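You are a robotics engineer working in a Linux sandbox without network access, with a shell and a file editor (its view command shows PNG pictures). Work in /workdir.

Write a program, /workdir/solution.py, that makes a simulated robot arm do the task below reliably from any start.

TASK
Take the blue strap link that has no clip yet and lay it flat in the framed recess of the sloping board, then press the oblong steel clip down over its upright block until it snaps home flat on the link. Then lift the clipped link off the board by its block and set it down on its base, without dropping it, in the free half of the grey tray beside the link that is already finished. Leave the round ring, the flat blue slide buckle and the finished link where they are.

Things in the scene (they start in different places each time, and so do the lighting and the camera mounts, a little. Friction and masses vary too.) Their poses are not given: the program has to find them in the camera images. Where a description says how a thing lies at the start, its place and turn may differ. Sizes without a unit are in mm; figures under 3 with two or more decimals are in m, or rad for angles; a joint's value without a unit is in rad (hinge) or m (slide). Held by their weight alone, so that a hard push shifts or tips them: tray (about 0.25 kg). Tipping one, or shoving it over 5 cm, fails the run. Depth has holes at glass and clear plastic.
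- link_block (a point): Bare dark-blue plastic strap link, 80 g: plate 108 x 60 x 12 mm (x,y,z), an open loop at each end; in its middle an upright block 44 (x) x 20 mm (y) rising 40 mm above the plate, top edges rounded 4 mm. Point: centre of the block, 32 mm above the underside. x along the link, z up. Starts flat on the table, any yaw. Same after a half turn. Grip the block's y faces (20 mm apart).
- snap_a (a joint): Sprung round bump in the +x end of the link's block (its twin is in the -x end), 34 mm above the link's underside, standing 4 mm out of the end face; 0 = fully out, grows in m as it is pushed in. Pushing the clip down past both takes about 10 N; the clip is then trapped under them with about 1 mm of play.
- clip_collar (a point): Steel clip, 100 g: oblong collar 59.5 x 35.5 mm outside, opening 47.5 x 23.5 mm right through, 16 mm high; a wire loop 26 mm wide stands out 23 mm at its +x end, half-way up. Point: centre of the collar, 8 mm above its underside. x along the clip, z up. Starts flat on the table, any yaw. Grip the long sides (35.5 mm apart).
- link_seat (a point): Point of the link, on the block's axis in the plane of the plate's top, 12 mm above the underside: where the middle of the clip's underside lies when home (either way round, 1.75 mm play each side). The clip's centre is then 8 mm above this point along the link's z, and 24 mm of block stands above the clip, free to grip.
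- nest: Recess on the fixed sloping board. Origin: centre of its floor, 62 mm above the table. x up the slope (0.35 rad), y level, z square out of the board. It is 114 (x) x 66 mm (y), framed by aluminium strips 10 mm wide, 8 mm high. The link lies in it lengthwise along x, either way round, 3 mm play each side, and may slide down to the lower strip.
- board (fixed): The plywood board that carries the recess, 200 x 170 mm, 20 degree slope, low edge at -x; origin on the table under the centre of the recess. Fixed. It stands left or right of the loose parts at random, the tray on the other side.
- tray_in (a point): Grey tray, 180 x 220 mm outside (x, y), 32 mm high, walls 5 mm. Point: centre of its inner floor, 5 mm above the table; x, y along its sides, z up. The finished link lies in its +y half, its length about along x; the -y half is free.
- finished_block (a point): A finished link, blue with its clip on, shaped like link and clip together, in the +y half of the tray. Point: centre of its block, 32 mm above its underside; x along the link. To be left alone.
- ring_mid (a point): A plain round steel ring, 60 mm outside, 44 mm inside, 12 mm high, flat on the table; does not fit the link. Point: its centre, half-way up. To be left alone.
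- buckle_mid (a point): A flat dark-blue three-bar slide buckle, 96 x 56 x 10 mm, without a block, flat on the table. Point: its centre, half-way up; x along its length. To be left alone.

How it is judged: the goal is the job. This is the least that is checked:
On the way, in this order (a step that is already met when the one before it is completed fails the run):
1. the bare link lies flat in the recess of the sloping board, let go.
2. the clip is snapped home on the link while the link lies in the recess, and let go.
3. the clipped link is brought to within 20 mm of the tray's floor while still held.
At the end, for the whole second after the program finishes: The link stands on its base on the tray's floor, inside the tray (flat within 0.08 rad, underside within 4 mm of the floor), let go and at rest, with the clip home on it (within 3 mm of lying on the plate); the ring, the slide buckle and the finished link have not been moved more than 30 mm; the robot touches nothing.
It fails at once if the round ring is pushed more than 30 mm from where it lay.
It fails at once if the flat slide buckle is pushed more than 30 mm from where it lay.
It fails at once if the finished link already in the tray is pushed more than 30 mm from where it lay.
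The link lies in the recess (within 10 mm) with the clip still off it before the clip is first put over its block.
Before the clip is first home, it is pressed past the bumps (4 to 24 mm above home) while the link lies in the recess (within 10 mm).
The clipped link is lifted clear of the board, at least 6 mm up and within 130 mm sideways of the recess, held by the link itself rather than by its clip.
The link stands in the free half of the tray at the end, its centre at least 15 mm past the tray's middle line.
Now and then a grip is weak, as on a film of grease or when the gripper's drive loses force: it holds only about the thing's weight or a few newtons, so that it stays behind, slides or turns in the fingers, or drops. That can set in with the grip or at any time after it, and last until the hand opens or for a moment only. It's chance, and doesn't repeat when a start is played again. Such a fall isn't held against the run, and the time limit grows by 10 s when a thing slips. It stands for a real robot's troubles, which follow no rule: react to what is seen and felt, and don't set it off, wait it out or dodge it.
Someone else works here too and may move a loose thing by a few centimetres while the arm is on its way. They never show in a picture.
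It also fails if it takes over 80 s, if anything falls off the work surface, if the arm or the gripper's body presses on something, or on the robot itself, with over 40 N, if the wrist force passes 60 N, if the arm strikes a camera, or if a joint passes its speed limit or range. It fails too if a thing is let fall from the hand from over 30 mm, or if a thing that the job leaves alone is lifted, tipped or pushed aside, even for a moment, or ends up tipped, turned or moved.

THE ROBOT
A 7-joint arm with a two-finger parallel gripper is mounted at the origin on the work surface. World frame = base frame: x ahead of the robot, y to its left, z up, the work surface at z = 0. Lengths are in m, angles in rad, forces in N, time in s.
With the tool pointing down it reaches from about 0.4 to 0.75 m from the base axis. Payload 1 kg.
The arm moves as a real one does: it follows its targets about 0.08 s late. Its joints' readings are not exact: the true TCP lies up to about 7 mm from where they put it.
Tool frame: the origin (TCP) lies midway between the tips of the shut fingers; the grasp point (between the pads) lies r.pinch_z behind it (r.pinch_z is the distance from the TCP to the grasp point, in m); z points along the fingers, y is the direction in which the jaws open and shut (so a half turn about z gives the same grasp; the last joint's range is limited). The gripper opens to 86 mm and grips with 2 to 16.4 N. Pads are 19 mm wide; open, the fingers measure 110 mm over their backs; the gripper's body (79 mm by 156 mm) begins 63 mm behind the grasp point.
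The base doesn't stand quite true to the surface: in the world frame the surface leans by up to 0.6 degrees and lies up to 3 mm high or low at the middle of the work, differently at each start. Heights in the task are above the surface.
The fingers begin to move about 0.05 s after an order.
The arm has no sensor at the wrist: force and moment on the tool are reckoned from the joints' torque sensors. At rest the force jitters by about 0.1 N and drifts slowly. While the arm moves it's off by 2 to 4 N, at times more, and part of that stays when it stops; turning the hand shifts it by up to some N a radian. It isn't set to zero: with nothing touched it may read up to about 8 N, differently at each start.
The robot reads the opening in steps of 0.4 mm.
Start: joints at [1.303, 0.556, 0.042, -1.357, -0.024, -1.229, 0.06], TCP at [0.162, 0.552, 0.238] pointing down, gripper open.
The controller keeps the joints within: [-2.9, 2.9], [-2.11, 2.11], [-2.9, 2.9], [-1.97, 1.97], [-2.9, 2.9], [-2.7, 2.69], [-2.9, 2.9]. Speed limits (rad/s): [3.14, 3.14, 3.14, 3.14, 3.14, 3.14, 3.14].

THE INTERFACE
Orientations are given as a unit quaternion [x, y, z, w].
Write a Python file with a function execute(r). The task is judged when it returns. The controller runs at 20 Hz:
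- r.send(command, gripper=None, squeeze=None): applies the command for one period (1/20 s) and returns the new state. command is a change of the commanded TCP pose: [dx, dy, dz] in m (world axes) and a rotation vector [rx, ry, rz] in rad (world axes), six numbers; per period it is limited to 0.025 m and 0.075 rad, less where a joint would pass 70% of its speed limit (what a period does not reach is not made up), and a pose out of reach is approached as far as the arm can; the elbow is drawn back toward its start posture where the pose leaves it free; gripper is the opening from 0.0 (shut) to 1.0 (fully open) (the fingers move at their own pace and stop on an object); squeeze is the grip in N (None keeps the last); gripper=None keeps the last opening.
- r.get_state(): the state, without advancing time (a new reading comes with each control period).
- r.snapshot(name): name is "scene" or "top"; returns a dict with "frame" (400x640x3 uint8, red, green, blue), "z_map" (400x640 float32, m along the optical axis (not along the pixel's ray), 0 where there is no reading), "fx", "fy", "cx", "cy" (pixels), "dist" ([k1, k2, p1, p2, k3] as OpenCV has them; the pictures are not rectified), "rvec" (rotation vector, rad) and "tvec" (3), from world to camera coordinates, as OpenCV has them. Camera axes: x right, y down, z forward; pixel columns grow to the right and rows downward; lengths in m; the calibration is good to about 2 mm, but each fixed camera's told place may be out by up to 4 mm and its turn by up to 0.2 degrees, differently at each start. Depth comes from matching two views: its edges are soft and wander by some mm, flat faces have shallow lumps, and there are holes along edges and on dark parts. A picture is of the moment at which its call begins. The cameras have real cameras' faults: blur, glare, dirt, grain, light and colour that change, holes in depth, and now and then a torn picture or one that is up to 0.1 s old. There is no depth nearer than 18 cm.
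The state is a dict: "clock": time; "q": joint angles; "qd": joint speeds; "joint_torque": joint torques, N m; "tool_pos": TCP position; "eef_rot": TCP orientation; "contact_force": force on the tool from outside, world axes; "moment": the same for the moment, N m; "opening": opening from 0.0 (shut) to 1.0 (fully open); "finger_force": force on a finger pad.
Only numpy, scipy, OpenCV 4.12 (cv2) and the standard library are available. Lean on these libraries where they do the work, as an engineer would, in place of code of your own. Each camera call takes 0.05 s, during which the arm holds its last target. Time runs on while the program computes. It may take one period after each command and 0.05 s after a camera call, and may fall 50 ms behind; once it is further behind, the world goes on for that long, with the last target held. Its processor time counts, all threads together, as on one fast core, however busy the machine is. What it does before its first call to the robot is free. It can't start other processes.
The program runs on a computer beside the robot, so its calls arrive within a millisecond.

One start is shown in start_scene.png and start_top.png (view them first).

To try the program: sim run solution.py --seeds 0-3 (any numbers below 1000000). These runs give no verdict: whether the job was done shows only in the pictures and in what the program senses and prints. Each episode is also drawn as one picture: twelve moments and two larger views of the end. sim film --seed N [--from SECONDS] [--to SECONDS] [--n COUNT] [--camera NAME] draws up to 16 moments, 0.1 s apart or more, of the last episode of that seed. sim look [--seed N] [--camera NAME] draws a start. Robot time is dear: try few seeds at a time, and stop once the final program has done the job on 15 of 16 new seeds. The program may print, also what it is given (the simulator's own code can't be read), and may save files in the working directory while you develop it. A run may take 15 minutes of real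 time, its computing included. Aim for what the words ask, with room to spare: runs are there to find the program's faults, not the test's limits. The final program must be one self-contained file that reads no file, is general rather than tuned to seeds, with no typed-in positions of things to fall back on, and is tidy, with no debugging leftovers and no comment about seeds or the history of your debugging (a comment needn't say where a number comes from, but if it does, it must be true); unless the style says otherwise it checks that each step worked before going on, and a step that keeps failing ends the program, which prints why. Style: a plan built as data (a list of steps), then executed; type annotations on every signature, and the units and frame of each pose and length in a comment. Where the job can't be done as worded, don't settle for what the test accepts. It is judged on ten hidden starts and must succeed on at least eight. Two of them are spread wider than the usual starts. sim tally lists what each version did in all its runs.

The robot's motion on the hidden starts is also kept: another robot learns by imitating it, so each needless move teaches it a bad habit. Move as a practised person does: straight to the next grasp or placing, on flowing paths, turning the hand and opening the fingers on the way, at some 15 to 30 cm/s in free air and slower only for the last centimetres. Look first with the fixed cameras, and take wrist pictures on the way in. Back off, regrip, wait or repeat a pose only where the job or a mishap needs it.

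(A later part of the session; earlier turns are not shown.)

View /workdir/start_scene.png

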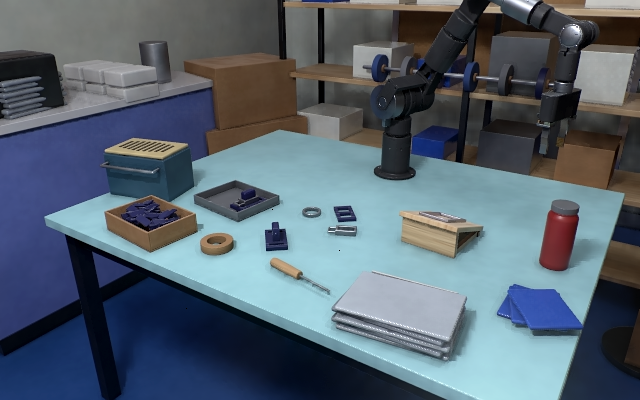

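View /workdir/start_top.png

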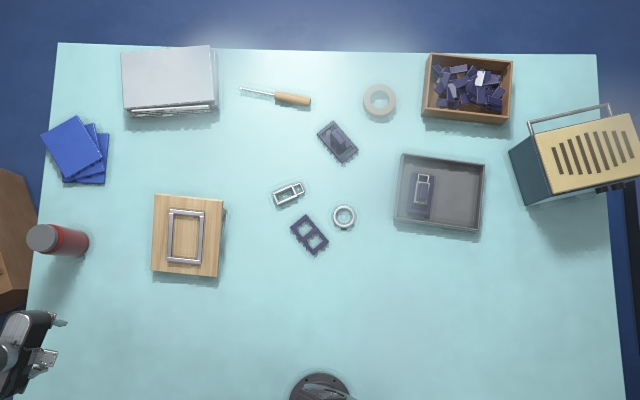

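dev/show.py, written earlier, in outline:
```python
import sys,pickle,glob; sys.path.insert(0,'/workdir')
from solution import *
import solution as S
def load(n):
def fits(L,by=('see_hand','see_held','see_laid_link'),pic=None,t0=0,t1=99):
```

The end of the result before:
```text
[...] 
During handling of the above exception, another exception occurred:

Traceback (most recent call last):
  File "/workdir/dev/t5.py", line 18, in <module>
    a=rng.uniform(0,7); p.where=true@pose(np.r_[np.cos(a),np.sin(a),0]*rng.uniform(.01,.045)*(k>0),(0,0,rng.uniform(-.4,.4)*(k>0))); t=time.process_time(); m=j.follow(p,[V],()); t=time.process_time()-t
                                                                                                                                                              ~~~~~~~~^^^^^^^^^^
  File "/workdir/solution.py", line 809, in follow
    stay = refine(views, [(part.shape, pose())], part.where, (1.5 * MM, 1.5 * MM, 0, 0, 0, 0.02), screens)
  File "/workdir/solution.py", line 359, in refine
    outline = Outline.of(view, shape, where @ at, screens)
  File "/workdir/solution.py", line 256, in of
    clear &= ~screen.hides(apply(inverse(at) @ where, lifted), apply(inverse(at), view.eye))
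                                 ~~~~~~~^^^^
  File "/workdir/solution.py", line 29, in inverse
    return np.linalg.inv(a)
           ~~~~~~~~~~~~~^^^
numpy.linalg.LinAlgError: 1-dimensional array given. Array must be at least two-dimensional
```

```bash
cd /workdir; cat > dev/t9.py <<'E'
from show import *
def series(L):
    lg=L['log']; s0=L['shots'][0]['state']; sent=pose(START_TCP,(0,0,yaw_of(hand_of(s0)))); S_=[]; 
    for l in lg: sent=moved(sent,l['order']); S_.append(sent)
    t=np.array([l['clock'] for l in lg]); P=np.array([s[:3,3] for s in S_]); A=np.array([m['aim'][:3,3] for m in lg[1:]+lg[-1:]])
    tt=[];PP=[]
    for k in range(len(t)):
        if k and t[k]-t[k-1]>.06: tt.append(t[k]-.05); PP.append(P[k-1])
        tt.append(t[k]); PP.append(P[k])
    PP=np.array(PP); D=np.array([np.interp(t-.078,tt,PP[:,a]) for a in range(3)]).T
    return t,(np.array([l['tool_pos'] for l in lg])-D)*1e3,(P-A)*1e3,np.gradient(P,t,axis=0),np.array([l['q'][3] for l in lg])
ims=[]
for n in sys.argv[1:]:
    L=load(n); t,e,tr,v,q4=series(L); im=np.full((330,1900,3),255,np.uint8); X=lambda t:(t*75).astype(int)
    for y in range(-8,9,2): cv2.line(im,(0,165-y*18),(1900,165-y*18),(220,)*3 if y else (0,0,0))
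    for s in range(25): cv2.putText(im,str(s),(s*75,325),0,.4,(0,0,0))
    for a,c in enumerate([(0,0,255),(0,160,0),(255,0,0)]):
        cv2.polylines(im,[np.c_[X(t),165-e[:,a]*18].astype(np.int32)],0,c,2); cv2.polylines(im,[np.c_[X(t),165-tr[:,a]*18].astype(np.int32)],0,c,1)
    cv2.polylines(im,[np.c_[X(t),320-np.linalg.norm(v,axis=1)*300].astype(np.int32)],0,(0,0,0),1)
    for s in L['shots']: cv2.circle(im,(int(s['state']['clock']*75),10),3,(0,0,0),-1)
    cv2.putText(im,n,(5,30),0,.6,(0,0,0)); ims.append(im)
cv2.imwrite('pics/plot.png',np.vstack(ims))
E
python3 dev/t9.py 17605 17710 17612 17604
```

View /workdir/pics/plot.png

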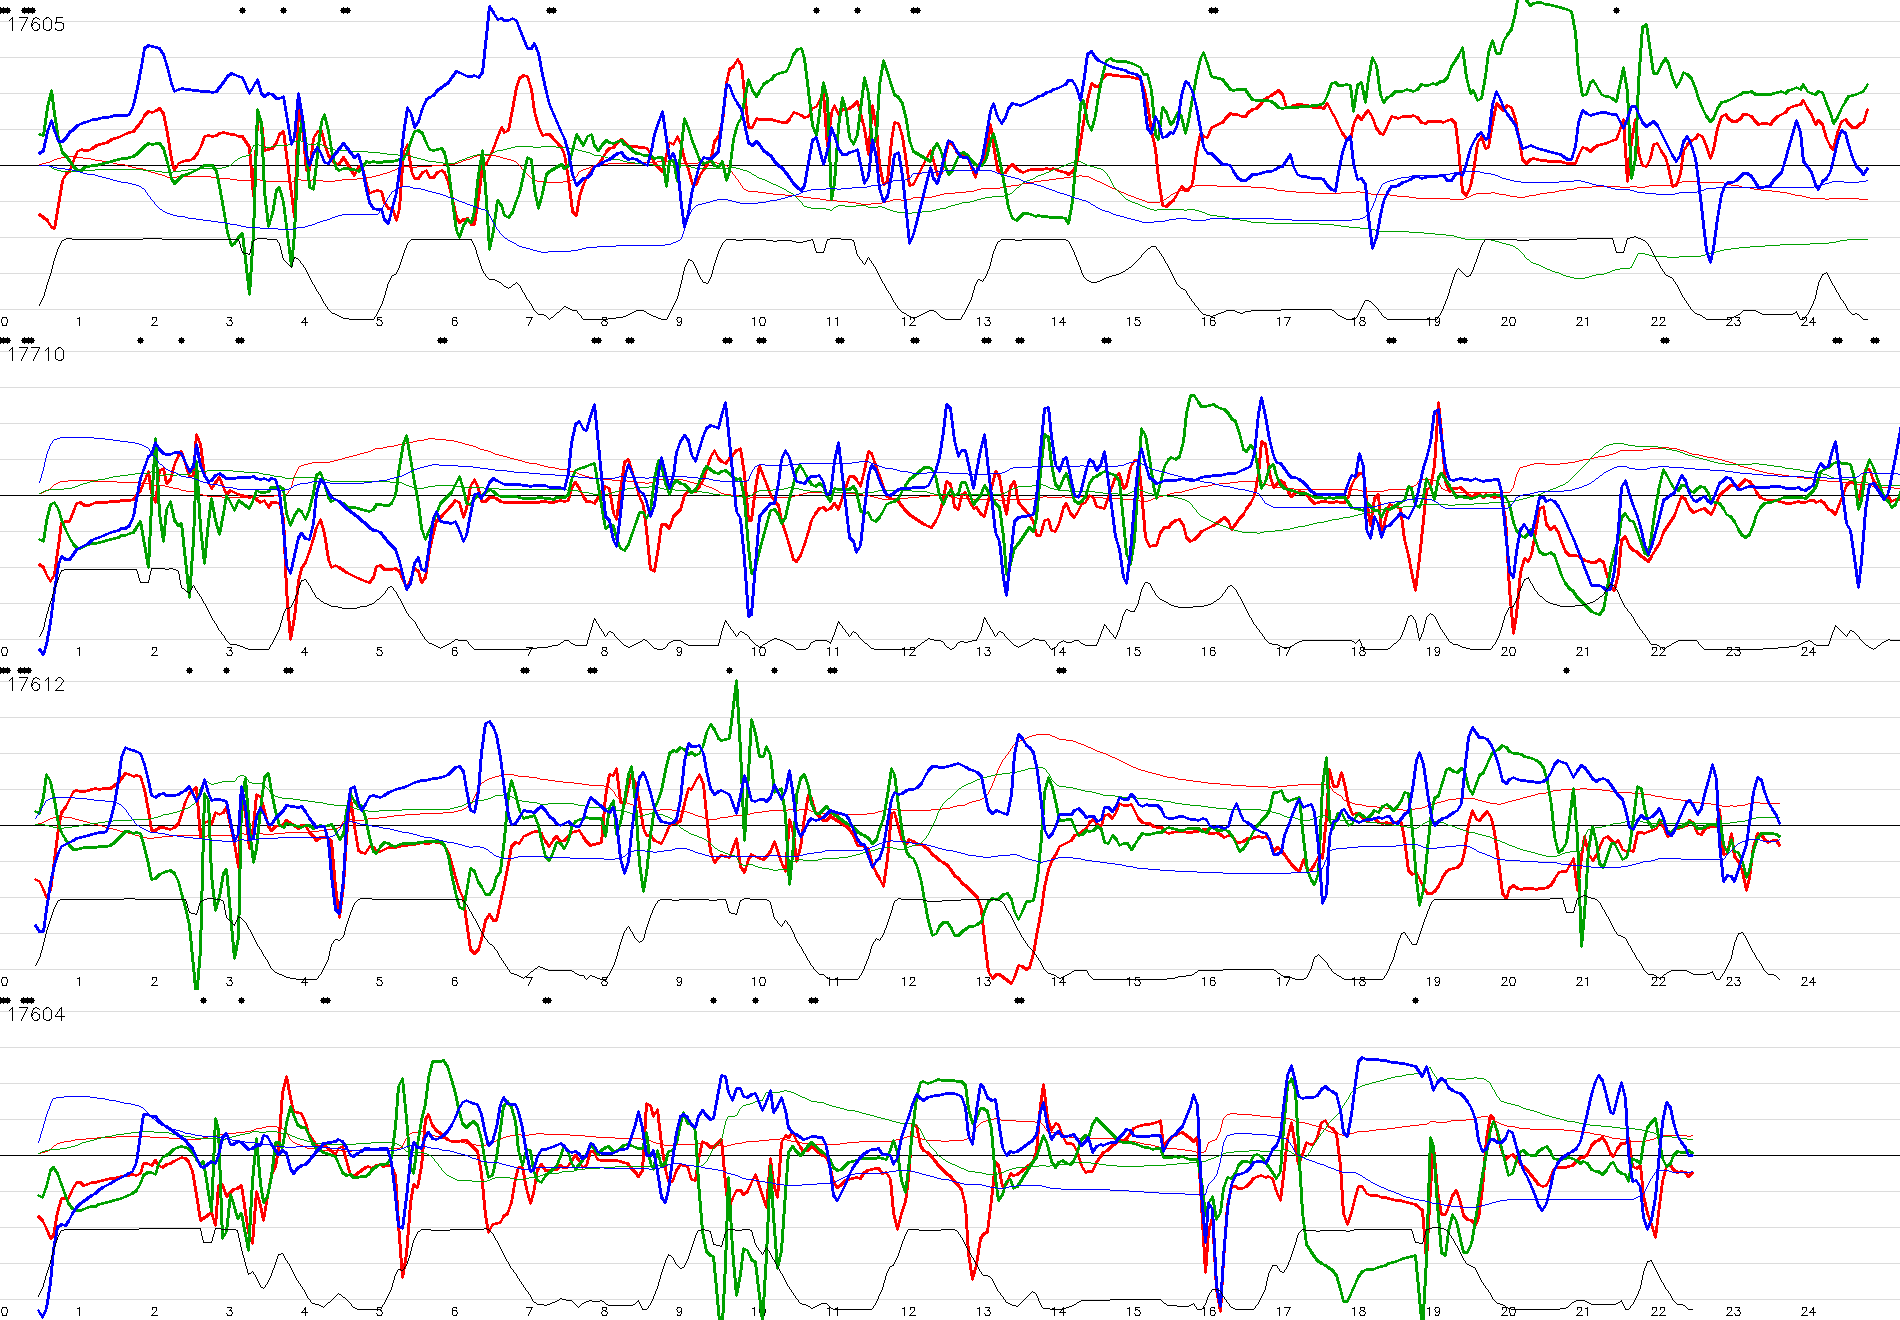

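```bash
cd /workdir; cat > dev/t10.py <<'E'
from show import *
ims=[]
for n,ks in(('17710',(1,3,4,5)),('17612',(0,1)),('17604',(0,2))):
    L=load(n); fs=[f for f in L['fits'] if f['by']=='see_hand']
    for k in ks:
        f=fs[k]; i,c=f['views'][0]; g=round(f['gap']*500)*2
        ims.append(draw(View(L['shots'][i]['shot'],c),[(HAND,f['where']),(fingers(g),f['where'])],96,5,'%s %.1f'%(n,f['t'])))
sheet(ims,4,'fit')
E
python3 dev/t10.py
```

View /workdir/pics/fit.png

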